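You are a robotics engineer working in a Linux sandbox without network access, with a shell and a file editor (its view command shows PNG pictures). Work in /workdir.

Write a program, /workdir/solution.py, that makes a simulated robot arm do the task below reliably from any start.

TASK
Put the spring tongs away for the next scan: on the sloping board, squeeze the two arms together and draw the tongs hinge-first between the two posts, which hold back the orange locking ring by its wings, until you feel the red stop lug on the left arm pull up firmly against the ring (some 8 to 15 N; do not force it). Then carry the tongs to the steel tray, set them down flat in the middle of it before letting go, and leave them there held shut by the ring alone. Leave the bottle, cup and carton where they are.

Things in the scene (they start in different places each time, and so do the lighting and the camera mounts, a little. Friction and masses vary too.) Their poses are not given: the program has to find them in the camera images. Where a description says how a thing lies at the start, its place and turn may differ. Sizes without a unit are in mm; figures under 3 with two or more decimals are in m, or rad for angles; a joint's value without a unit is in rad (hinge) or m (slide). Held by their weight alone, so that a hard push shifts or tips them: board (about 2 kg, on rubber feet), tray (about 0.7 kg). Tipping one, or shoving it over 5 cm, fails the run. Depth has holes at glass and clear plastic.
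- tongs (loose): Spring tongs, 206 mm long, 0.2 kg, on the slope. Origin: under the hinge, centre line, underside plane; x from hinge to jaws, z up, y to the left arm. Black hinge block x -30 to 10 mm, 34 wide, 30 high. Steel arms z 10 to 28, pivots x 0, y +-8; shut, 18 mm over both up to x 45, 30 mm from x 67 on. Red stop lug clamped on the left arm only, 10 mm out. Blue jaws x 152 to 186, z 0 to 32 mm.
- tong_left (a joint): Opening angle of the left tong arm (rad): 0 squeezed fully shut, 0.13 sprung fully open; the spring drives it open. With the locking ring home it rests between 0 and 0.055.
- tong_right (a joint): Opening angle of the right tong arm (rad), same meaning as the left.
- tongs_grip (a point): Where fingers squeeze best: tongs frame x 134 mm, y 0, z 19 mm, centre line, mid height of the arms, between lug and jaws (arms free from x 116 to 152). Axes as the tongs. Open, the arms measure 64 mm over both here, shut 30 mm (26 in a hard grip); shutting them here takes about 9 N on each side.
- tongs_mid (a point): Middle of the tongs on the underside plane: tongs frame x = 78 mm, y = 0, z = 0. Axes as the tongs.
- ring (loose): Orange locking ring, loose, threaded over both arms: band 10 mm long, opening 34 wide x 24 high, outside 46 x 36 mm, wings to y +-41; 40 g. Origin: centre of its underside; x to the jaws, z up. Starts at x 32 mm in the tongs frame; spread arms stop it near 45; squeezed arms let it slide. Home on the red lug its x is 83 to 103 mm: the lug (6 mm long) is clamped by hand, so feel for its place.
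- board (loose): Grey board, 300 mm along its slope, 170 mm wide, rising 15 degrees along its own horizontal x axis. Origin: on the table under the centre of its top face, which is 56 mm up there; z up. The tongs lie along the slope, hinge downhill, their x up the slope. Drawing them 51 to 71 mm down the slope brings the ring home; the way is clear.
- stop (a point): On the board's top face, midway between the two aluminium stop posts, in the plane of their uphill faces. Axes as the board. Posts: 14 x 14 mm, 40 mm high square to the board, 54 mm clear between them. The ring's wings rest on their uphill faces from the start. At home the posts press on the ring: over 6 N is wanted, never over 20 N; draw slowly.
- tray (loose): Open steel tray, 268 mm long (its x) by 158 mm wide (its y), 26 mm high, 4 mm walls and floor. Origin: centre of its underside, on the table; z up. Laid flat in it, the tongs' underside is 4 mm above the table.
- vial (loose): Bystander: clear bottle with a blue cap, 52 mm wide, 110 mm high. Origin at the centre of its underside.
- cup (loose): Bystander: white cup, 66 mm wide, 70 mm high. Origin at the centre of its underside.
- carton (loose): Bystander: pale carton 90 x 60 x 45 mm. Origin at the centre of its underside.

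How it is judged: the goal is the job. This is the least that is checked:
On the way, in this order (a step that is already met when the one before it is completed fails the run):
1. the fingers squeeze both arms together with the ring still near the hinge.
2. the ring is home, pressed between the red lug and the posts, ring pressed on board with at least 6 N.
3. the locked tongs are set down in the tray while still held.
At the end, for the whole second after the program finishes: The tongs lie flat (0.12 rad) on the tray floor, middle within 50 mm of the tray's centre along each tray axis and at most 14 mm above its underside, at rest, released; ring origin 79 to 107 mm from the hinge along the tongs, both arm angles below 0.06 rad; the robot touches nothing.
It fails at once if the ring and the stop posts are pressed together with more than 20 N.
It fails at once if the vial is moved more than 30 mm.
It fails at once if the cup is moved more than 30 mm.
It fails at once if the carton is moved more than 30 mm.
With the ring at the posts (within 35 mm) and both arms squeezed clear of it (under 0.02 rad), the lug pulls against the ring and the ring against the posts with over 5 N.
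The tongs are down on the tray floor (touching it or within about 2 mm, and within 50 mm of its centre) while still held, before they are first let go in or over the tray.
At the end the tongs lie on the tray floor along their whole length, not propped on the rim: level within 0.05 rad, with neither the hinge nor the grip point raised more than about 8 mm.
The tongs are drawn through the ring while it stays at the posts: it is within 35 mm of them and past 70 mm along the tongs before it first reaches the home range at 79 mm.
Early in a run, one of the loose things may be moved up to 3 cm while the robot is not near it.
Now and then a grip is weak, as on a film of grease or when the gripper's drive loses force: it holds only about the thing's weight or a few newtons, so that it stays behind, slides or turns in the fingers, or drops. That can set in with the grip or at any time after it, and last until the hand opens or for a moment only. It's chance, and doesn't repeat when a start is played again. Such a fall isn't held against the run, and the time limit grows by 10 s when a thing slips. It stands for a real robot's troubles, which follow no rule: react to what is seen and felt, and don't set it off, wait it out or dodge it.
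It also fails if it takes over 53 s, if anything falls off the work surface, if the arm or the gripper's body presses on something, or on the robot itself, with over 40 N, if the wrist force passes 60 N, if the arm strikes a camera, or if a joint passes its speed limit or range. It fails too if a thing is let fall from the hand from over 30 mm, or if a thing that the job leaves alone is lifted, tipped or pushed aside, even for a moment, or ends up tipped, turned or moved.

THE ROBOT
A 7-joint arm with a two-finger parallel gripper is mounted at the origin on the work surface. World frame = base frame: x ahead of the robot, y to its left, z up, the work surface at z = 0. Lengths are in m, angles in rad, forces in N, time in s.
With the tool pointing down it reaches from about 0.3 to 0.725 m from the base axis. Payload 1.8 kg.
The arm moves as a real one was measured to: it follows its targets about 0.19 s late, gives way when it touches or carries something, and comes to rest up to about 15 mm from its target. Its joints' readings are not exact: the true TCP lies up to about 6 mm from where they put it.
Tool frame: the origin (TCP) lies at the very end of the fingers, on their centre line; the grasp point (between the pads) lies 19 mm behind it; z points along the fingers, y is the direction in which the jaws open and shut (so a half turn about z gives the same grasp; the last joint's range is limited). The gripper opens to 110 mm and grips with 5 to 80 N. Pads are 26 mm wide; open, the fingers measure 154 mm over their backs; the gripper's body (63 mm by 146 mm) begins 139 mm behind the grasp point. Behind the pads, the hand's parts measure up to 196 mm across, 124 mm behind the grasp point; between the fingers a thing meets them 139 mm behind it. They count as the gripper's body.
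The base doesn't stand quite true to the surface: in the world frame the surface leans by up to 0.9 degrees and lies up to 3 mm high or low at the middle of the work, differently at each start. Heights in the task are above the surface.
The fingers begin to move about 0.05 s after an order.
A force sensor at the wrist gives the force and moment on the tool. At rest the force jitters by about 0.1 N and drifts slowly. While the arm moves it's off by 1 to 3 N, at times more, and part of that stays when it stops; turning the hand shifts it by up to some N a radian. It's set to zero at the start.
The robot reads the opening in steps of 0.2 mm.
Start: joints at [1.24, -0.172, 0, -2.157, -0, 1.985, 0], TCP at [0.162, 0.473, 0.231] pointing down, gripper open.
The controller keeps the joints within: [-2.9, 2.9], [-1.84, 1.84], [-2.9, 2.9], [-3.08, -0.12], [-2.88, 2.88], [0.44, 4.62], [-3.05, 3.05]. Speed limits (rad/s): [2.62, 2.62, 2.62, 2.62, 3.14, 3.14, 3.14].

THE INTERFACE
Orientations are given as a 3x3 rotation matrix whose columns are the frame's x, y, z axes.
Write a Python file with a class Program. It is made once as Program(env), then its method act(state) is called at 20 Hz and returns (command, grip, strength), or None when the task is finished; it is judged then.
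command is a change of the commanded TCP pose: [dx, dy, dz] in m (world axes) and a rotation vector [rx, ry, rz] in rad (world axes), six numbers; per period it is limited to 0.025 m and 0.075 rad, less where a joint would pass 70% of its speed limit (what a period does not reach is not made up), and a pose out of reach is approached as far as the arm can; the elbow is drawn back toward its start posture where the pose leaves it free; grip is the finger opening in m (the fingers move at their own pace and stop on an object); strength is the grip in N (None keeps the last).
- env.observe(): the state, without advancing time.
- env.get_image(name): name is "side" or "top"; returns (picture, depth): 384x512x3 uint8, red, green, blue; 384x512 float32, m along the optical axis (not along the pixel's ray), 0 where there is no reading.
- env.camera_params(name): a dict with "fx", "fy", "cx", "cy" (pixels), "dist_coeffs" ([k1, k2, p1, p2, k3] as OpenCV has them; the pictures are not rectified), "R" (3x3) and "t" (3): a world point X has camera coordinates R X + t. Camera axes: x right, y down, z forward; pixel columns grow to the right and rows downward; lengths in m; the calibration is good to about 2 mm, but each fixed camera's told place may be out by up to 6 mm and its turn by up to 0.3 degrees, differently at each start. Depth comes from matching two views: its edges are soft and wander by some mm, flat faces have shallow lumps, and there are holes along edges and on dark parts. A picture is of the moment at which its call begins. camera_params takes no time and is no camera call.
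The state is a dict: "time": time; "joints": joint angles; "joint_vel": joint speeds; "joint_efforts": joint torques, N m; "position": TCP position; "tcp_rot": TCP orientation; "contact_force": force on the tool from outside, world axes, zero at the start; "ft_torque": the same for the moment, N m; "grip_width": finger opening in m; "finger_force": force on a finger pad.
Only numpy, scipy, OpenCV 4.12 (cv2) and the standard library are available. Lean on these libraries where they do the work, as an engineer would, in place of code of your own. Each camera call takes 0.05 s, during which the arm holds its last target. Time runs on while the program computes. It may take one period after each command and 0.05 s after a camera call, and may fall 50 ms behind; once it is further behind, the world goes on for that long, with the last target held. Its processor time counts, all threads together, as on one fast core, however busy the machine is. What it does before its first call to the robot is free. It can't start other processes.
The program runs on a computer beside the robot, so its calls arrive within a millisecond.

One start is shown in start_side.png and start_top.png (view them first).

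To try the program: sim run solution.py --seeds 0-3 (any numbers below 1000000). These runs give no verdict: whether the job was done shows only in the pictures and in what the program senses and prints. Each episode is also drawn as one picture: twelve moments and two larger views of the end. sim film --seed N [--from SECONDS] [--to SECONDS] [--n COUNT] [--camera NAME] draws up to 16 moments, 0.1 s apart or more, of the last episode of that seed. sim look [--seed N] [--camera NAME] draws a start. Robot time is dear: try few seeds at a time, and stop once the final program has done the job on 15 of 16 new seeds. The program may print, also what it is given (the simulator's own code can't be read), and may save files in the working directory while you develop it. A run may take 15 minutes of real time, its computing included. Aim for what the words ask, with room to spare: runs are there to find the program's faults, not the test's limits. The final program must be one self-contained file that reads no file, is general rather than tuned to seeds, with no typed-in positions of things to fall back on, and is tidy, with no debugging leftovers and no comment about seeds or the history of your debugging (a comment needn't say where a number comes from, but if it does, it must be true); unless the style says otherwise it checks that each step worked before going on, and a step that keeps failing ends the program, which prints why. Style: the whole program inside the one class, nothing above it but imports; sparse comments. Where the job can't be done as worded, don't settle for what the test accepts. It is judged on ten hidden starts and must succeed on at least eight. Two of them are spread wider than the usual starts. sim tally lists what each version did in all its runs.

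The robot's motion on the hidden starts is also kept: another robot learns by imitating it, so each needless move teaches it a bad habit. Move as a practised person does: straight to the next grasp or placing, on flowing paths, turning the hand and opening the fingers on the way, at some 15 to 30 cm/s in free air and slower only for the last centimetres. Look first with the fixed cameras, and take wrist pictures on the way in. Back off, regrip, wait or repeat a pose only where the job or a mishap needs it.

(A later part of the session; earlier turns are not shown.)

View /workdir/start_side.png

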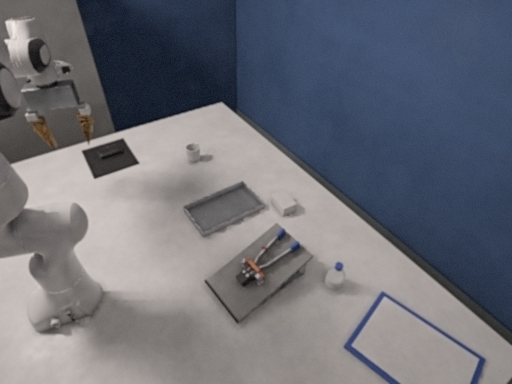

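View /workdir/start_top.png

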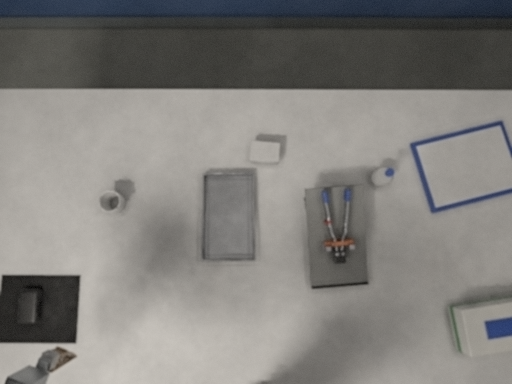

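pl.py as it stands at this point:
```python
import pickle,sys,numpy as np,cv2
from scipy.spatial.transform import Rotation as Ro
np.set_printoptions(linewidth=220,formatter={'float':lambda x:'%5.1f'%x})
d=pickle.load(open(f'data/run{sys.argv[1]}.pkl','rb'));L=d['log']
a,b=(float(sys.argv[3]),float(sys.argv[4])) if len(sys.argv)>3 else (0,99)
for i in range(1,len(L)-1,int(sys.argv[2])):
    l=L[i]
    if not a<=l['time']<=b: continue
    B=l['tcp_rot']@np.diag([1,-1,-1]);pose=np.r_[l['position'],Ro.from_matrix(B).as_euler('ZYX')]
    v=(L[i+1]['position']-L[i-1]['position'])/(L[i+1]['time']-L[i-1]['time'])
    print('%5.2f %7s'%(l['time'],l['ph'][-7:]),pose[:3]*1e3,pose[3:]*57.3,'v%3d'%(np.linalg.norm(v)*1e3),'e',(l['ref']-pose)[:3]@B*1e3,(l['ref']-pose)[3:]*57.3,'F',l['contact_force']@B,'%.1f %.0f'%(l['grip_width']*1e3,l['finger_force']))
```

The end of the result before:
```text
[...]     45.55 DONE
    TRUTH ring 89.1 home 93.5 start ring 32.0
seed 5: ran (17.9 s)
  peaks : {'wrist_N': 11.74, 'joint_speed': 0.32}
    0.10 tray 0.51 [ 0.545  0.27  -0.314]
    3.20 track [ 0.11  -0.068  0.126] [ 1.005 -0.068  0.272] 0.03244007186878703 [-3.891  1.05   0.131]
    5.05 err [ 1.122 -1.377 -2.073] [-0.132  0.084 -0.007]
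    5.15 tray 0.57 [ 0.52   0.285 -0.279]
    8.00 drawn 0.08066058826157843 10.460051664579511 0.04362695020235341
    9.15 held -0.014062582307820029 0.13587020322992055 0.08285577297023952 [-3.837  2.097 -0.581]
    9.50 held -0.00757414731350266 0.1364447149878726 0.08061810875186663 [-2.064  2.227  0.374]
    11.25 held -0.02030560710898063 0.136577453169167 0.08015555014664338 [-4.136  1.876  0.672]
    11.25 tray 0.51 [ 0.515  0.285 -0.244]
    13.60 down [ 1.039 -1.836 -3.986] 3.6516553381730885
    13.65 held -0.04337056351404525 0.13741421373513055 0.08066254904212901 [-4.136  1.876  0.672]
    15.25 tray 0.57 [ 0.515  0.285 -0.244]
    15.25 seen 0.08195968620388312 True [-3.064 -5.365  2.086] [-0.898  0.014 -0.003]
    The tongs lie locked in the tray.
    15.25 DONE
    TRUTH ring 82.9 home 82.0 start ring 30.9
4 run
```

```bash
cd /workdir; python3 pl.py 5 2 0 15.3
```

```text
 0.15 t/grasp [162.0 471.8 230.1] [ 71.1   0.1   0.0] v  0 e [ -0.0   0.0   0.0] [  0.0   0.0   0.0] F [ -0.1   0.1   0.0] 110.5 0
 0.25 t/grasp [162.0 471.8 230.1] [ 71.1   0.1   0.0] v  0 e [ -0.0   0.0  -0.0] [  0.0   0.0  -0.0] F [ -0.1  -0.0  -0.1] 97.0 0
 0.35 t/grasp [162.0 471.8 230.0] [ 71.1   0.1   0.0] v  2 e [ -0.0  -0.0   0.0] [ -0.0  -0.0  -0.0] F [  0.1   0.1   0.1] 94.2 0
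 0.45 t/grasp [162.1 471.2 229.5] [ 71.0   0.2   0.0] v 19 e [ -0.4  -0.7   0.5] [ -0.1  -0.1  -0.0] F [  0.2   0.7   0.5] 94.0 0
 0.55 t/grasp [163.8 468.3 227.6] [ 70.7   0.4   0.0] v 63 e [ -1.7  -1.6   1.8] [ -0.3  -0.4  -0.0] F [  0.6   1.1   0.2] 94.0 0
 0.65 t/grasp [168.1 460.4 225.0] [ 69.9   0.8   0.1] v124 e [ -2.8  -2.1   3.3] [ -0.3  -0.9  -0.1] F [  1.3   0.8   0.1] 94.0 0
 0.75 t/grasp [175.4 447.2 222.8] [ 68.4   1.0   0.3] v178 e [ -3.7  -2.1   3.8] [ -0.3  -1.4  -0.2] F [  1.2   1.1  -0.3] 94.0 0
 0.85 t/grasp [185.6 429.5 221.2] [ 66.4   0.9   0.4] v232 e [ -5.0  -1.8   3.1] [ -0.3  -1.7  -0.4] F [  1.0  -0.2  -0.8] 94.0 0
 0.95 t/grasp [198.1 407.2 219.8] [ 64.1   0.5   0.5] v272 e [ -5.8  -0.7   1.8] [ -0.3  -1.8  -0.4] F [  1.2   0.7   0.7] 94.0 0
 1.05 t/grasp [211.1 382.2 218.2] [ 61.5   0.1   0.5] v286 e [ -5.4   0.6   0.5] [ -0.3  -1.8  -0.4] F [ -0.3   1.6   0.4] 94.0 0
 1.15 t/grasp [223.3 356.3 216.3] [ 59.0  -0.4   0.5] v285 e [ -4.1   1.7  -0.5] [ -0.3  -1.8  -0.4] F [  0.2   0.2   2.2] 94.0 0
 1.25 t/grasp [234.7 330.5 213.9] [ 56.4  -1.0   0.5] v278 e [ -2.7   2.1  -1.0] [ -0.3  -1.8  -0.4] F [ -0.4   0.8   0.8] 94.0 0
 1.35 t/grasp [245.6 305.3 211.1] [ 53.8  -1.5   0.5] v273 e [ -1.4   1.9  -1.1] [ -0.2  -1.7  -0.3] F [ -0.3   0.1  -0.8] 94.0 0
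 1.45 t/grasp [256.3 280.5 208.0] [ 51.1  -2.1   0.5] v270 e [ -0.3   1.4  -1.0] [  0.0  -1.6  -0.3] F [  0.3  -1.4  -0.2] 94.0 0
 1.55 t/grasp [267.2 256.1 204.9] [ 48.2  -2.6   0.5] v268 e [  0.5   1.0  -0.8] [  0.4  -1.5  -0.3] F [  0.5  -0.4  -0.7] 94.0 0
 1.65 t/grasp [278.1 231.9 201.9] [ 45.4  -3.2   0.5] v266 e [  1.0   0.4  -0.7] [  0.7  -1.4  -0.2] F [  1.2   0.5  -0.3] 94.0 0
 1.75 t/grasp [289.2 207.9 198.9] [ 42.8  -3.8   0.5] v265 e [  1.5  -0.1  -0.7] [  0.8  -1.3  -0.2] F [ -0.7  -0.2   1.7] 94.0 0
 1.85 t/grasp [300.4 184.0 196.0] [ 40.2  -4.5   0.6] v266 e [  1.8  -0.5  -0.7] [  0.8  -1.1  -0.3] F [  0.6  -1.0  -0.9] 94.0 0
 1.95 t/grasp [311.7 160.0 193.1] [ 37.7  -5.1   0.6] v265 e [  2.0  -0.9  -0.8] [  0.8  -1.0  -0.3] F [ -0.2  -0.2   0.5] 94.0 0
 2.05 t/grasp [323.1 136.2 190.3] [ 35.2  -5.8   0.7] v264 e [  2.2  -1.3  -0.9] [  0.8  -0.8  -0.4] F [  1.2  -1.3   0.7] 94.0 0
 2.15 t/grasp [334.5 112.6 187.6] [ 32.7  -6.5   0.8] v263 e [  2.3  -1.8  -1.1] [  0.7  -0.6  -0.4] F [  0.5   0.5   1.1] 94.0 0
 2.25 t/grasp [345.7  89.2 185.1] [ 30.2  -7.2   0.9] v257 e [  2.4  -2.6  -1.6] [  0.7  -0.3  -0.5] F [ -0.8   0.0   0.5] 94.0 0
 2.35 t/grasp [356.5  66.1 183.3] [ 27.8  -8.1   1.0] v253 e [  2.7  -3.9  -2.8] [  0.6   0.1  -0.6] F [ -0.9   0.5   0.4] 94.0 0
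 2.45 t/grasp [367.2  43.5 180.8] [ 25.3  -9.0   1.1] v248 e [  3.1  -5.6  -3.2] [  0.6   0.5  -0.7] F [ -0.3  -1.2   1.2] 94.0 0
 2.55 t/grasp [377.2  21.2 176.9] [ 22.8  -9.7   1.3] v248 e [  4.4  -7.8  -2.4] [  0.6   0.8  -0.9] F [  0.1  -0.7  -0.1] 94.0 0
 2.65 t/grasp [387.7  -1.3 173.4] [ 20.3 -10.4   1.4] v258 e [  5.4  -9.5  -2.0] [  0.5   1.0  -1.0] F [  0.2   0.0   0.9] 94.0 0
 2.75 t/grasp [399.3 -25.2 170.5] [ 17.9 -11.0   1.3] v273 e [  5.8  -9.6  -2.2] [  0.4   1.0  -0.8] F [  0.1  -0.2  -0.2] 94.0 0
 2.85 t/grasp [411.3 -50.3 167.9] [ 15.5 -11.4   1.0] v282 e [  6.2  -8.2  -2.7] [  0.3   1.0  -0.5] F [  0.2  -0.1  -0.2] 94.0 0
 2.95 t/grasp [423.2 -75.3 165.3] [ 13.1 -11.8   0.8] v269 e [  6.5  -7.2  -3.2] [  0.1   1.0  -0.2] F [  1.1  -0.9   0.4] 94.0 0
 3.05 t/grasp [434.9 -98.8 162.6] [ 10.6 -12.3   0.8] v262 e [  6.7  -7.4  -3.5] [  0.1   0.9  -0.3] F [  0.1  -0.7  -1.0] 94.0 0
 3.15 t/grasp [446.8 -122.1 159.9] [  8.1 -12.7   1.0] v261 e [  6.8  -8.0  -3.7] [  0.1   0.9  -0.4] F [ -0.2  -1.7   0.5] 94.0 0
 3.30 t/grasp [463.4 -156.1 155.4] [  4.6 -13.2   1.1] v234 e [  8.1  -9.7  -3.9] [ -0.2   0.7  -0.4] F [  0.4  -0.3   2.1] 94.0 0
 3.40 t/grasp [475.0 -176.8 152.7] [  2.0 -13.7   1.5] v257 e [  8.4 -12.8  -4.2] [ -0.1   0.7  -0.8] F [ -0.4   0.1  -0.2] 94.0 0
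 3.50 t/grasp [487.7 -200.7 150.4] [ -0.8 -14.3   1.8] v275 e [  7.9 -12.5  -4.7] [  0.1   0.8  -1.1] F [ -0.7  -1.0  -0.4] 94.0 0
 3.60 t/grasp [499.2 -224.9 147.9] [ -3.1 -14.6   1.7] v255 e [  8.0 -10.3  -5.0] [  0.2   0.7  -1.0] F [ -0.6  -0.1  -0.2] 94.0 0
 3.70 t/grasp [509.4 -246.0 145.0] [ -5.0 -14.8   1.5] v215 e [  8.0  -7.7  -4.5] [  0.2   0.5  -0.8] F [  1.0   0.1  -0.3] 94.0 0
 3.80 t/grasp [517.9 -263.1 141.8] [ -6.4 -14.8   1.1] v167 e [  7.5  -4.5  -3.1] [  0.1   0.2  -0.4] F [  0.9  -1.6  -0.6] 94.0 0
 3.90 t/grasp [525.0 -274.6 138.3] [ -7.3 -14.7   0.8] v113 e [  6.1  -2.0  -1.3] [  0.1  -0.1  -0.1] F [  0.6  -0.4  -1.0] 94.0 0
 4.00 t/grasp [530.7 -280.4 134.1] [ -7.7 -14.6   0.6] v 77 e [  3.7  -0.8   0.3] [  0.0  -0.2   0.1] F [  1.4  -0.5  -0.0] 94.0 0
 4.10 t/grasp [535.1 -282.3 129.0] [ -7.8 -14.6   0.6] v 67 e [  1.3  -0.4   1.2] [  0.1  -0.3   0.2] F [  0.5  -0.5   0.4] 94.0 0
 4.25 t/grasp [538.6 -282.4 119.4] [ -7.9 -14.5   0.6] v 69 e [  0.5  -0.7   0.4] [  0.1  -0.4   0.2] F [  0.9   0.2   0.4] 94.0 0
 4.35 t/grasp [540.6 -282.2 112.1] [ -7.9 -14.6   0.7] v 82 e [  0.4  -1.1  -1.0] [  0.1  -0.3   0.1] F [  1.2   0.1   1.0] 94.0 0
 4.45 t/grasp [542.7 -282.3 103.6] [ -7.9 -14.7   0.7] v 91 e [  0.6  -1.1  -1.2] [  0.1  -0.2   0.0] F [  0.8   0.7   0.6] 94.0 0
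 4.55 t/grasp [544.3 -282.9  94.6] [ -7.8 -14.6   0.7] v 86 e [  1.2  -0.7  -0.2] [  0.1  -0.3   0.1] F [ -0.1  -0.8   0.1] 94.0 0
 4.65 t/grasp [545.8 -283.7  86.9] [ -7.8 -14.5   0.6] v 67 e [  1.4  -0.2   1.2] [  0.0  -0.4   0.2] F [  0.8   0.3  -0.8] 94.0 0
 4.75 t/grasp [547.1 -284.7  81.7] [ -7.8 -14.5   0.5] v 40 e [  1.2   0.4   2.3] [  0.0  -0.4   0.2] F [  0.3   0.4  -0.3] 94.0 0
 4.85 t/grasp [548.1 -285.5  79.3] [ -7.8 -14.5   0.5] v 15 e [  0.7   0.9   2.5] [  0.0  -0.4   0.2] F [  0.0  -0.0  -0.5] 94.0 0
 4.95 t/grasp [548.9 -285.9  79.1] [ -7.8 -14.6   0.6] v 10 e [ -0.1   1.2   2.1] [  0.1  -0.2   0.1] F [  0.1  -0.1  -0.2] 94.0 0
 5.05 t/grasp [549.8 -286.2  79.3] [ -7.9 -14.8   0.7] v  8 e [ -1.1   1.4   2.1] [  0.1  -0.1   0.0] F [  0.2   0.1  -0.1] 94.0 0
 5.20 t/grasp [550.8 -285.9  79.1] [ -8.0 -14.9   0.9] v  6 e [ -2.0   0.9   2.5] [  0.2   0.1  -0.2] F [  0.7  -1.5  -0.1] 68.0 1
 5.30 t/grasp [551.6 -285.4  79.3] [ -8.0 -15.0   1.0] v 11 e [ -2.7   0.4   2.6] [  0.2   0.1  -0.2] F [  0.3   0.8   1.8] 28.2 13
 5.40 pt/draw [551.9 -285.1  79.4] [ -7.9 -15.1   1.0] v  0 e [ -7.4  -0.0   2.6] [  0.1   0.2  -0.3] F [  0.4  -0.0   0.0] 22.5 60
 5.50 pt/draw [551.9 -285.1  79.4] [ -7.8 -15.1   1.1] v  0 e [-11.9   0.0   2.6] [  0.0   0.2  -0.3] F [  0.8   0.2   0.3] 22.5 60
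 5.60 pt/draw [551.6 -285.2  79.3] [ -7.6 -15.0   1.0] v  9 e [-16.2   0.2   2.6] [ -0.1   0.2  -0.3] F [  1.3   0.3  -0.6] 22.5 60
 5.70 pt/draw [550.0 -285.7  78.9] [ -7.4 -15.0   0.9] v 27 e [-19.1   1.0   2.8] [ -0.3   0.1  -0.1] F [  1.4  -0.1  -0.8] 22.5 60
 5.80 pt/draw [546.4 -286.3  78.0] [ -7.3 -14.9   0.8] v 45 e [-20.0   2.1   3.2] [ -0.4   0.0   0.0] F [  0.9  -0.6  -0.6] 22.5 60
 5.90 pt/draw [541.4 -286.2  76.6] [ -7.4 -14.8   0.7] v 56 e [-19.3   2.7   3.4] [ -0.4  -0.1   0.0] F [  0.3  -0.5  -1.2] 22.5 60
 6.00 pt/draw [535.9 -285.3  75.3] [ -7.4 -14.7   0.7] v 55 e [-18.1   2.5   3.3] [ -0.3  -0.2   0.0] F [  0.3  -0.6  -2.1] 22.5 60
 6.10 pt/draw [530.9 -283.9  74.3] [ -7.5 -14.7   0.7] v 51 e [-17.4   1.8   3.0] [ -0.3  -0.2   0.0] F [ -0.2  -0.2  -2.1] 22.5 60
 6.20 pt/draw [526.1 -282.4  73.7] [ -7.6 -14.7   0.8] v 48 e [-17.0   0.9   2.3] [ -0.2  -0.2  -0.0] F [ -0.3  -0.6  -2.1] 22.5 60
 6.30 pt/draw [521.6 -281.2  73.4] [ -7.7 -14.7   0.8] v 44 e [-16.9   0.3   1.4] [ -0.1  -0.1  -0.0] F [ -0.4  -0.3  -2.5] 22.5 60
 6.40 pt/draw [517.5 -280.4  73.1] [ -7.8 -14.8   0.8] v 41 e [-16.9   0.0   0.7] [  0.0  -0.0  -0.1] F [  0.2  -0.2  -2.9] 22.5 60
 6.50 pt/draw [513.4 -279.7  72.2] [ -7.9 -14.9   0.8] v 43 e [-16.4  -0.2   0.4] [  0.1  -0.0  -0.1] F [  1.0  -0.4  -3.0] 22.5 60
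 6.60 pt/draw [509.2 -278.8  71.2] [ -8.0 -14.8   0.9] v 41 e [-15.3  -0.5   0.4] [  0.3  -0.0  -0.1] F [  0.3  -0.1  -2.9] 22.5 60
 6.70 pt/draw [505.5 -278.1  70.2] [ -8.2 -14.8   0.9] v 37 e [-14.3  -0.7   0.3] [  0.4  -0.0  -0.1] F [  0.5  -0.1  -2.0] 22.5 60
 6.80 pt/draw [502.3 -277.7  69.6] [ -8.3 -14.9   0.9] v 14 e [-14.1  -0.8   0.1] [  0.6   0.0  -0.1] F [  3.7  -0.1  -4.0] 22.5 60
 6.90 pt/draw [502.2 -277.9  70.7] [ -8.3 -15.2   0.7] v  8 e [-17.3  -0.6  -0.8] [  0.6   0.3   0.0] F [  2.6  -0.2  -4.0] 22.5 60
 7.00 pt/draw [502.1 -277.9  71.3] [ -8.3 -15.4   0.6] v  3 e [-20.3  -0.6  -1.4] [  0.5   0.5   0.1] F [  3.9  -0.1  -4.4] 22.5 60
 7.10 pt/draw [502.0 -277.8  71.5] [ -8.2 -15.5   0.6] v  0 e [-23.3  -0.6  -1.5] [  0.4   0.6   0.2] F [  4.8   0.1  -4.6] 22.5 60
 7.20 pt/draw [502.0 -277.8  71.4] [ -8.1 -15.5   0.6] v  1 e [-26.3  -0.7  -1.4] [  0.4   0.7   0.2] F [  5.5   0.5  -4.2] 22.5 60
 7.30 pt/draw [501.9 -277.7  71.6] [ -8.1 -15.6   0.5] v  2 e [-29.2  -0.7  -1.5] [  0.3   0.7   0.2] F [  6.6   0.3  -4.8] 22.5 60
 7.40 pt/draw [501.8 -277.7  71.7] [ -8.0 -15.7   0.5] v  1 e [-32.2  -0.7  -1.6] [  0.2   0.8   0.2] F [  7.7   0.5  -5.1] 22.5 60
 7.50 pt/draw [501.7 -277.7  71.7] [ -7.9 -15.7   0.5] v  0 e [-34.9  -0.7  -1.6] [  0.2   0.8   0.3] F [  8.7   0.8  -5.3] 22.5 60
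 7.60 pt/draw [501.7 -277.7  71.7] [ -7.9 -15.7   0.5] v  0 e [-37.0  -0.7  -1.5] [  0.1   0.8   0.3] F [  9.4   1.0  -5.3] 22.5 60
 7.70 pt/draw [501.6 -277.7  71.8] [ -7.9 -15.7   0.5] v  0 e [-38.5  -0.7  -1.6] [  0.1   0.8   0.2] F [ 10.0   1.0  -5.6] 22.5 60
 7.80 pt/draw [501.5 -277.7  71.7] [ -7.9 -15.7   0.5] v  0 e [-39.5  -0.6  -1.5] [  0.1   0.9   0.2] F [ 10.3   1.3  -5.1] 22.5 60
 7.90 pt/draw [501.5 -277.7  71.7] [ -7.9 -15.7   0.5] v  0 e [-40.5  -0.7  -1.5] [  0.1   0.9   0.2] F [ 10.6   1.4  -5.1] 22.5 60
 8.00 pt/draw [501.5 -277.7  71.7] [ -7.9 -15.7   0.6] v  0 e [-37.9  -0.6  -1.5] [  0.1   0.9   0.2] F [ 10.8   1.4  -5.1] 22.5 60
 8.10 pt/draw [501.5 -277.7  71.7] [ -7.9 -15.7   0.6] v  1 e [-31.8  -0.6  -1.6] [  0.1   0.9   0.2] F [ 11.1   1.4  -4.9] 22.5 60
 8.20 pt/draw [501.7 -277.5  71.7] [ -7.6 -15.7   0.5] v  3 e [-26.0  -0.7  -1.7] [ -0.1   0.8   0.3] F [  9.3   1.2  -5.0] 22.5 60
 8.30 pt/draw [501.9 -277.3  71.8] [ -7.3 -15.6   0.3] v  3 e [-20.3  -0.9  -1.9] [ -0.5   0.8   0.5] F [  7.8   0.9  -5.2] 22.5 60
 8.40 pt/draw [502.1 -277.1  71.7] [ -7.0 -15.3   0.3] v  5 e [-14.4  -1.1  -1.8] [ -0.7   0.5   0.4] F [  6.1   0.7  -5.3] 22.5 60
 8.50 pt/draw [502.3 -277.1  70.9] [ -7.0 -14.8   0.6] v  9 e [ -8.3  -1.2  -1.1] [ -0.7  -0.0   0.2] F [  4.0   1.0  -3.5] 22.5 60
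 8.60 t/carry [502.5 -277.2  70.0] [ -7.1 -14.3   0.8] v  8 e [  0.0   0.1   0.4] [  0.0  -0.2  -0.1] F [  1.8   1.1  -1.7] 22.5 60
 8.70 t/carry [502.5 -278.2  69.4] [ -7.1 -14.0   0.9] v 13 e [  0.0   1.1   1.0] [  0.1  -0.6  -0.2] F [  1.7   0.0  -2.3] 22.5 60
 8.80 t/carry [502.4 -279.2  69.1] [ -7.1 -13.9   0.8] v  4 e [  0.1   2.1   1.3] [  0.1  -0.6  -0.1] F [  1.3   0.3  -2.4] 22.5 60
 8.90 t/carry [502.2 -279.2  69.7] [ -7.1 -13.6   0.7] v 16 e [  0.4   2.1   2.0] [  0.0  -0.7  -0.1] F [  1.4  -0.5  -3.4] 22.5 60
 9.00 t/carry [501.5 -278.3  72.6] [ -7.0 -12.5   0.7] v 48 e [  1.6   1.3   3.7] [ -0.1  -0.7  -0.1] F [  0.3  -0.8  -3.5] 22.5 60
 9.10 t/carry [499.9 -276.6  79.0] [ -6.9 -10.4   0.9] v102 e [  3.7  -0.1   5.8] [ -0.2  -0.9  -0.3] F [ -1.6  -0.6  -3.1] 22.5 60
 9.25 t/carry [499.2 -275.8  97.3] [ -6.8  -6.9   0.9] v142 e [  4.1  -0.8   6.8] [ -0.3  -0.1  -0.6] F [  0.6  -0.8  -2.7] 22.5 60
 9.35 t/carry [498.2 -275.7 112.5] [ -6.8  -4.4   0.9] v158 e [  4.7  -0.9   4.7] [ -0.3   0.2  -0.7] F [  1.2   0.7  -2.2] 22.5 60
 9.45 t/carry [498.9 -275.6 127.7] [ -6.9  -2.3   0.7] v117 e [  3.6  -0.7  -0.1] [ -0.2   0.4  -0.6] F [  0.3  -0.1  -1.4] 22.5 60
 9.60 t/carry [504.1 -273.0 139.6] [ -7.2  -0.9   0.4] v 58 e [ -1.2   2.0  -4.1] [  0.0   0.7  -0.3] F [  1.3  -1.7  -0.3] 22.5 60
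 9.70 t/carry [506.7 -265.3 138.8] [ -7.4  -0.3   0.3] v119 e [ -2.6   4.1  -2.3] [  0.1   0.3  -0.3] F [  0.7  -1.3  -1.7] 22.5 60
 9.80 t/carry [510.5 -250.6 136.1] [ -7.7   0.2   0.4] v186 e [ -4.4   4.8   0.4] [  0.1  -0.2  -0.4] F [  0.4  -2.5  -2.1] 22.5 60
 9.90 t/carry [516.6 -229.9 133.3] [ -8.0   0.5   0.5] v243 e [ -7.7   4.6   3.2] [  0.1  -0.5  -0.5] F [  0.7  -0.5  -2.1] 22.5 60
10.00 t/carry [522.5 -204.2 130.7] [ -8.4   0.9   0.6] v281 e [-10.2   3.4   5.7] [  0.0  -0.9  -0.6] F [  0.5  -1.0  -2.0] 22.5 60
10.10 t/carry [527.2 -175.5 129.6] [ -8.7   1.2   0.7] v294 e [-11.0   1.2   6.8] [ -0.1  -1.2  -0.7] F [  0.7  -0.0  -1.7] 22.5 60
10.20 t/carry [530.7 -146.4 130.1] [ -9.0   1.4   0.7] v290 e [-10.5  -1.2   6.4] [ -0.2  -1.4  -0.7] F [  1.1   0.5  -2.7] 22.5 60
10.30 t/carry [533.2 -118.0 131.4] [ -9.4   1.4   0.7] v279 e [ -9.0  -2.7   5.1] [ -0.2  -1.4  -0.7] F [  0.4   0.1  -3.5] 22.5 60
10.40 t/carry [535.2 -90.7 132.8] [ -9.9   1.4   0.6] v270 e [ -7.2  -3.1   3.8] [ -0.2  -1.4  -0.6] F [ -0.1  -0.4  -2.2] 22.5 60
10.50 t/carry [537.1 -64.0 133.8] [-10.3   1.4   0.6] v266 e [ -5.5  -2.7   2.9] [ -0.2  -1.4  -0.6] F [  0.4   0.4  -2.0] 22.5 60
10.60 t/carry [539.1 -37.5 134.2] [-10.8   1.5   0.5] v265 e [ -3.9  -2.2   2.5] [ -0.2  -1.5  -0.5] F [  0.7   0.0  -2.1] 22.5 60
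10.70 t/carry [540.4 -11.0 134.3] [-11.2   1.5   0.4] v264 e [ -1.6  -1.6   2.5] [ -0.2  -1.5  -0.4] F [  0.4  -0.6  -2.3] 22.5 60
10.80 t/carry [540.4  15.3 134.5] [-11.7   1.5   0.3] v261 e [  1.9  -0.5   2.4] [ -0.2  -1.5  -0.3] F [  2.1   0.4  -3.0] 22.5 60
10.90 t/carry [540.4  41.3 135.5] [-12.1   1.3   0.2] v259 e [  5.4   1.1   1.5] [ -0.2  -1.3  -0.2] F [ -0.6  -0.5  -2.4] 22.5 60
11.00 t/carry [542.0  67.1 137.3] [-12.6   1.0   0.1] v260 e [  7.2   2.5  -0.2] [ -0.2  -1.0  -0.1] F [  0.6  -0.0  -1.7] 22.5 60
11.10 t/carry [545.2  93.0 138.8] [-13.0   0.7   0.1] v263 e [  7.4   3.4  -1.7] [ -0.2  -0.7  -0.1] F [  0.7   0.3  -2.5] 22.5 60
11.20 t/carry [549.5 119.2 139.3] [-13.4   0.3   0.2] v264 e [  6.6   3.9  -2.2] [ -0.2  -0.3  -0.2] F [  1.1  -0.3  -2.1] 22.5 60
11.35 t/carry [555.2 157.1 138.5] [-14.0   0.2   0.3] v234 e [  5.8   6.1  -1.4] [ -0.3  -0.2  -0.3] F [  1.1   0.2  -2.6] 22.5 60
11.45 t/carry [558.4 180.4 137.9] [-14.5   0.2   0.3] v249 e [  5.4   9.5  -0.8] [ -0.2  -0.2  -0.3] F [ -0.0  -0.7  -2.1] 22.5 60
11.55 t/carry [562.0 206.0 137.8] [-14.8   0.2   0.2] v255 e [  5.2   8.9  -0.7] [ -0.3  -0.2  -0.2] F [  0.9  -0.2  -1.9] 22.5 60
11.65 t/carry [564.6 230.0 137.3] [-14.8   0.3   0.3] v218 e [  5.4   6.3  -0.3] [ -0.3  -0.3  -0.3] F [  1.4   1.2  -1.5] 22.5 60
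11.75 t/carry [566.3 248.9 135.8] [-14.5   0.3   0.3] v160 e [  5.4   3.7   0.5] [ -0.2  -0.3  -0.3] F [  0.1   0.4  -3.0] 22.5 60
11.85 t/carry [567.5 261.5 132.5] [-14.3   0.4   0.3] v102 e [  4.8   1.6   0.8] [ -0.1  -0.4  -0.3] F [  0.8   0.6  -1.3] 22.5 60
11.95 t/carry [567.1 267.0 126.3] [-14.1   0.7   0.1] v 82 e [  5.1   1.7   0.3] [  0.0  -0.7  -0.1] F [  0.6   0.9  -1.7] 22.5 60
12.05 t/carry [565.6 266.3 116.8] [-14.1   1.3  -0.3] v111 e [  6.1   4.2  -1.2] [  0.1  -1.2   0.5] F [  0.3   0.3  -1.7] 22.5 60
12.15 t/carry [567.4 265.0 104.1] [-14.3   1.5  -0.4] v148 e [  4.0   5.1  -3.6] [  0.3  -1.4   0.7] F [  0.9  -0.2  -0.4] 22.5 60
12.25 t/carry [570.2 264.6  87.5] [-14.4   1.4  -0.2] v182 e [  1.2   5.0  -4.8] [  0.4  -1.4   0.7] F [  1.8   0.2  -1.4] 22.5 60
12.35 ch_down [571.1 264.6  68.5] [-14.5   1.5  -0.1] v190 e [  0.2   4.9  -3.6] [  0.5  -1.4   0.7] F [  1.2   0.4  -2.0] 22.5 60
12.45 ch_down [570.7 265.0  50.3] [-14.5   1.6  -0.0] v164 e [  0.6   4.7  -0.9] [  0.5  -1.4   0.7] F [  1.0  -0.5  -3.5] 22.5 60
12.55 ch_down [570.4 266.0  36.3] [-14.5   1.6   0.1] v113 e [  1.1   3.9   1.6] [  0.5  -1.4   0.7] F [  0.8  -0.6  -4.2] 22.5 60
12.65 ch_down [570.9 267.1  27.8] [-14.4   1.4   0.2] v 59 e [  0.9   2.7   2.9] [  0.4  -1.2   0.6] F [  1.0  -0.6  -3.5] 22.5 60
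12.75 ch_down [571.9 268.2  24.5] [-14.3   1.0   0.4] v 22 e [  0.2   1.5   2.2] [  0.3  -0.8   0.5] F [  0.9   0.0  -3.0] 22.5 60
12.85 ch_down [573.1 269.1  23.6] [-14.2   0.6   0.5] v 14 e [ -0.7   0.3   0.4] [  0.2  -0.5   0.3] F [  0.8  -0.0  -2.1] 22.5 60
12.95 ch_down [573.8 269.5  22.6] [-14.2   0.4   0.6] v 14 e [ -1.3  -0.2  -1.0] [  0.2  -0.2   0.3] F [  0.8  -0.2  -2.3] 22.5 60
13.05 ch_down [573.7 269.1  20.8] [-14.1   0.2   0.6] v 21 e [ -1.3   0.2  -1.7] [  0.1  -0.0   0.3] F [  0.7  -0.0  -2.4] 22.5 60
13.15 ch_down [573.0 268.3  18.6] [-14.1   0.1   0.6] v 24 e [ -0.9   1.2  -1.9] [  0.1   0.1   0.3] F [  0.3  -0.1  -2.8] 22.5 60
13.25 ch_down [572.6 267.7  16.3] [-14.1  -0.0   0.5] v 24 e [ -0.6   1.9  -2.1] [  0.1   0.2   0.4] F [  0.6  -0.1  -2.5] 22.5 60
13.35 ch_down [572.5 267.5  13.8] [-14.1  -0.1   0.5] v 26 e [ -0.6   2.1  -2.1] [  0.1   0.3   0.4] F [  0.6  -0.0  -2.4] 22.5 60
13.45 ch_down [572.7 267.6  11.0] [-14.1  -0.2   0.5] v 27 e [ -0.8   2.1  -1.7] [  0.1   0.4   0.4] F [  0.9  -0.1  -1.7] 22.5 60
13.55 ch_down [573.0 267.7   9.5] [-14.1  -0.2   0.5] v  3 e [ -1.0   2.0  -2.7] [  0.1   0.4   0.4] F [  0.8  -0.2   0.7] 22.5 60
13.70 /let_go [573.0 267.8   9.4] [-14.1  -0.2   0.5] v  3 e [  0.0   0.0   0.1] [ -0.0  -0.0  -0.0] F [ -0.4  -1.6   5.4] 22.5 60
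13.80 /let_go [573.3 267.1   8.7] [-14.2  -0.2   0.5] v 14 e [ -0.3   0.6   0.7] [  0.1  -0.0  -0.0] F [  0.9  -0.4   0.3] 48.5 0
13.90 /let_go [573.9 266.7   7.9] [-14.2  -0.3   0.5] v  9 e [ -0.4   0.3  -0.0] [ -0.0   0.0   0.0] F [  0.4  -2.1   5.8] 71.5 3
14.00 /let_go [574.2 266.1   8.0] [-14.1  -0.3   0.5] v  1 e [ -0.8   0.8  -0.1] [ -0.1   0.1   0.0] F [ -0.3  -2.5   5.6] 74.5 3
14.10 /let_go [574.2 266.2   8.1] [-14.1  -0.3   0.5] v  1 e [ -0.8   0.7  -0.1] [ -0.0   0.0  -0.0] F [  0.3  -2.1   4.4] 75.0 2
14.20 /let_go [574.3 266.4   8.4] [-14.2  -0.3   0.6] v 10 e [ -0.8   0.6   1.1] [ -0.0   0.0  -0.0] F [  0.8  -1.3   1.3] 75.0 1
14.30 /let_go [574.8 268.3   9.9] [-14.2  -0.3   0.7] v 46 e [ -0.9  -1.4   5.2] [ -0.0   0.1  -0.2] F [  0.9  -0.2  -1.1] 75.0 0
14.40 /let_go [577.4 271.6  15.8] [-14.1  -0.7   1.1] v 99 e [ -2.5  -5.1  10.2] [ -0.0   0.5  -0.7] F [  1.3  -0.3  -0.9] 75.0 0
14.50 /let_go [579.4 273.1  28.6] [-14.2  -0.8   1.2] v164 e [ -4.0  -7.0  13.3] [ -0.0   0.7  -0.8] F [  0.7  -0.3  -1.2] 75.0 0
14.60 /let_go [580.8 273.2  48.0] [-14.2  -0.9   1.1] v216 e [ -5.3  -7.4  13.1] [ -0.0   0.8  -0.8] F [  1.3  -0.8  -0.8] 75.0 0
14.70 /let_go [581.6 272.7  70.7] [-14.2  -1.0   1.0] v225 e [ -6.3  -7.3  10.0] [  0.0   0.9  -0.8] F [  0.9   0.5   0.4] 75.0 0
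14.80 /let_go [581.5 272.1  91.9] [-14.2  -1.1   0.9] v189 e [ -6.3  -6.7   5.5] [  0.0   1.1  -0.9] F [  0.9  -0.9   0.4] 75.0 0
14.90 /let_go [580.0 271.2 107.7] [-14.2  -1.1   0.8] v124 e [ -5.2  -5.5   1.5] [  0.1   1.1  -0.8] F [  0.8  -0.8   0.3] 75.0 0
15.00 /let_go [577.7 270.0 116.3] [-14.2  -0.9   0.6] v 56 e [ -3.3  -3.9  -0.6] [  0.0   0.9  -0.6] F [  1.1   0.3   1.1] 75.0 0
15.10 /let_go [575.5 268.8 118.3] [-14.2  -0.6   0.4] v 23 e [ -1.5  -2.2  -0.4] [  0.0   0.6  -0.4] F [  0.7   0.4   0.3] 75.0 0
15.20         [573.9 267.5 117.7] [-14.2  -0.3   0.2] v 13 e [ -0.2  -0.4   0.2] [  0.0   0.3  -0.2] F [  0.1  -0.3  -0.2] 75.0 0
```

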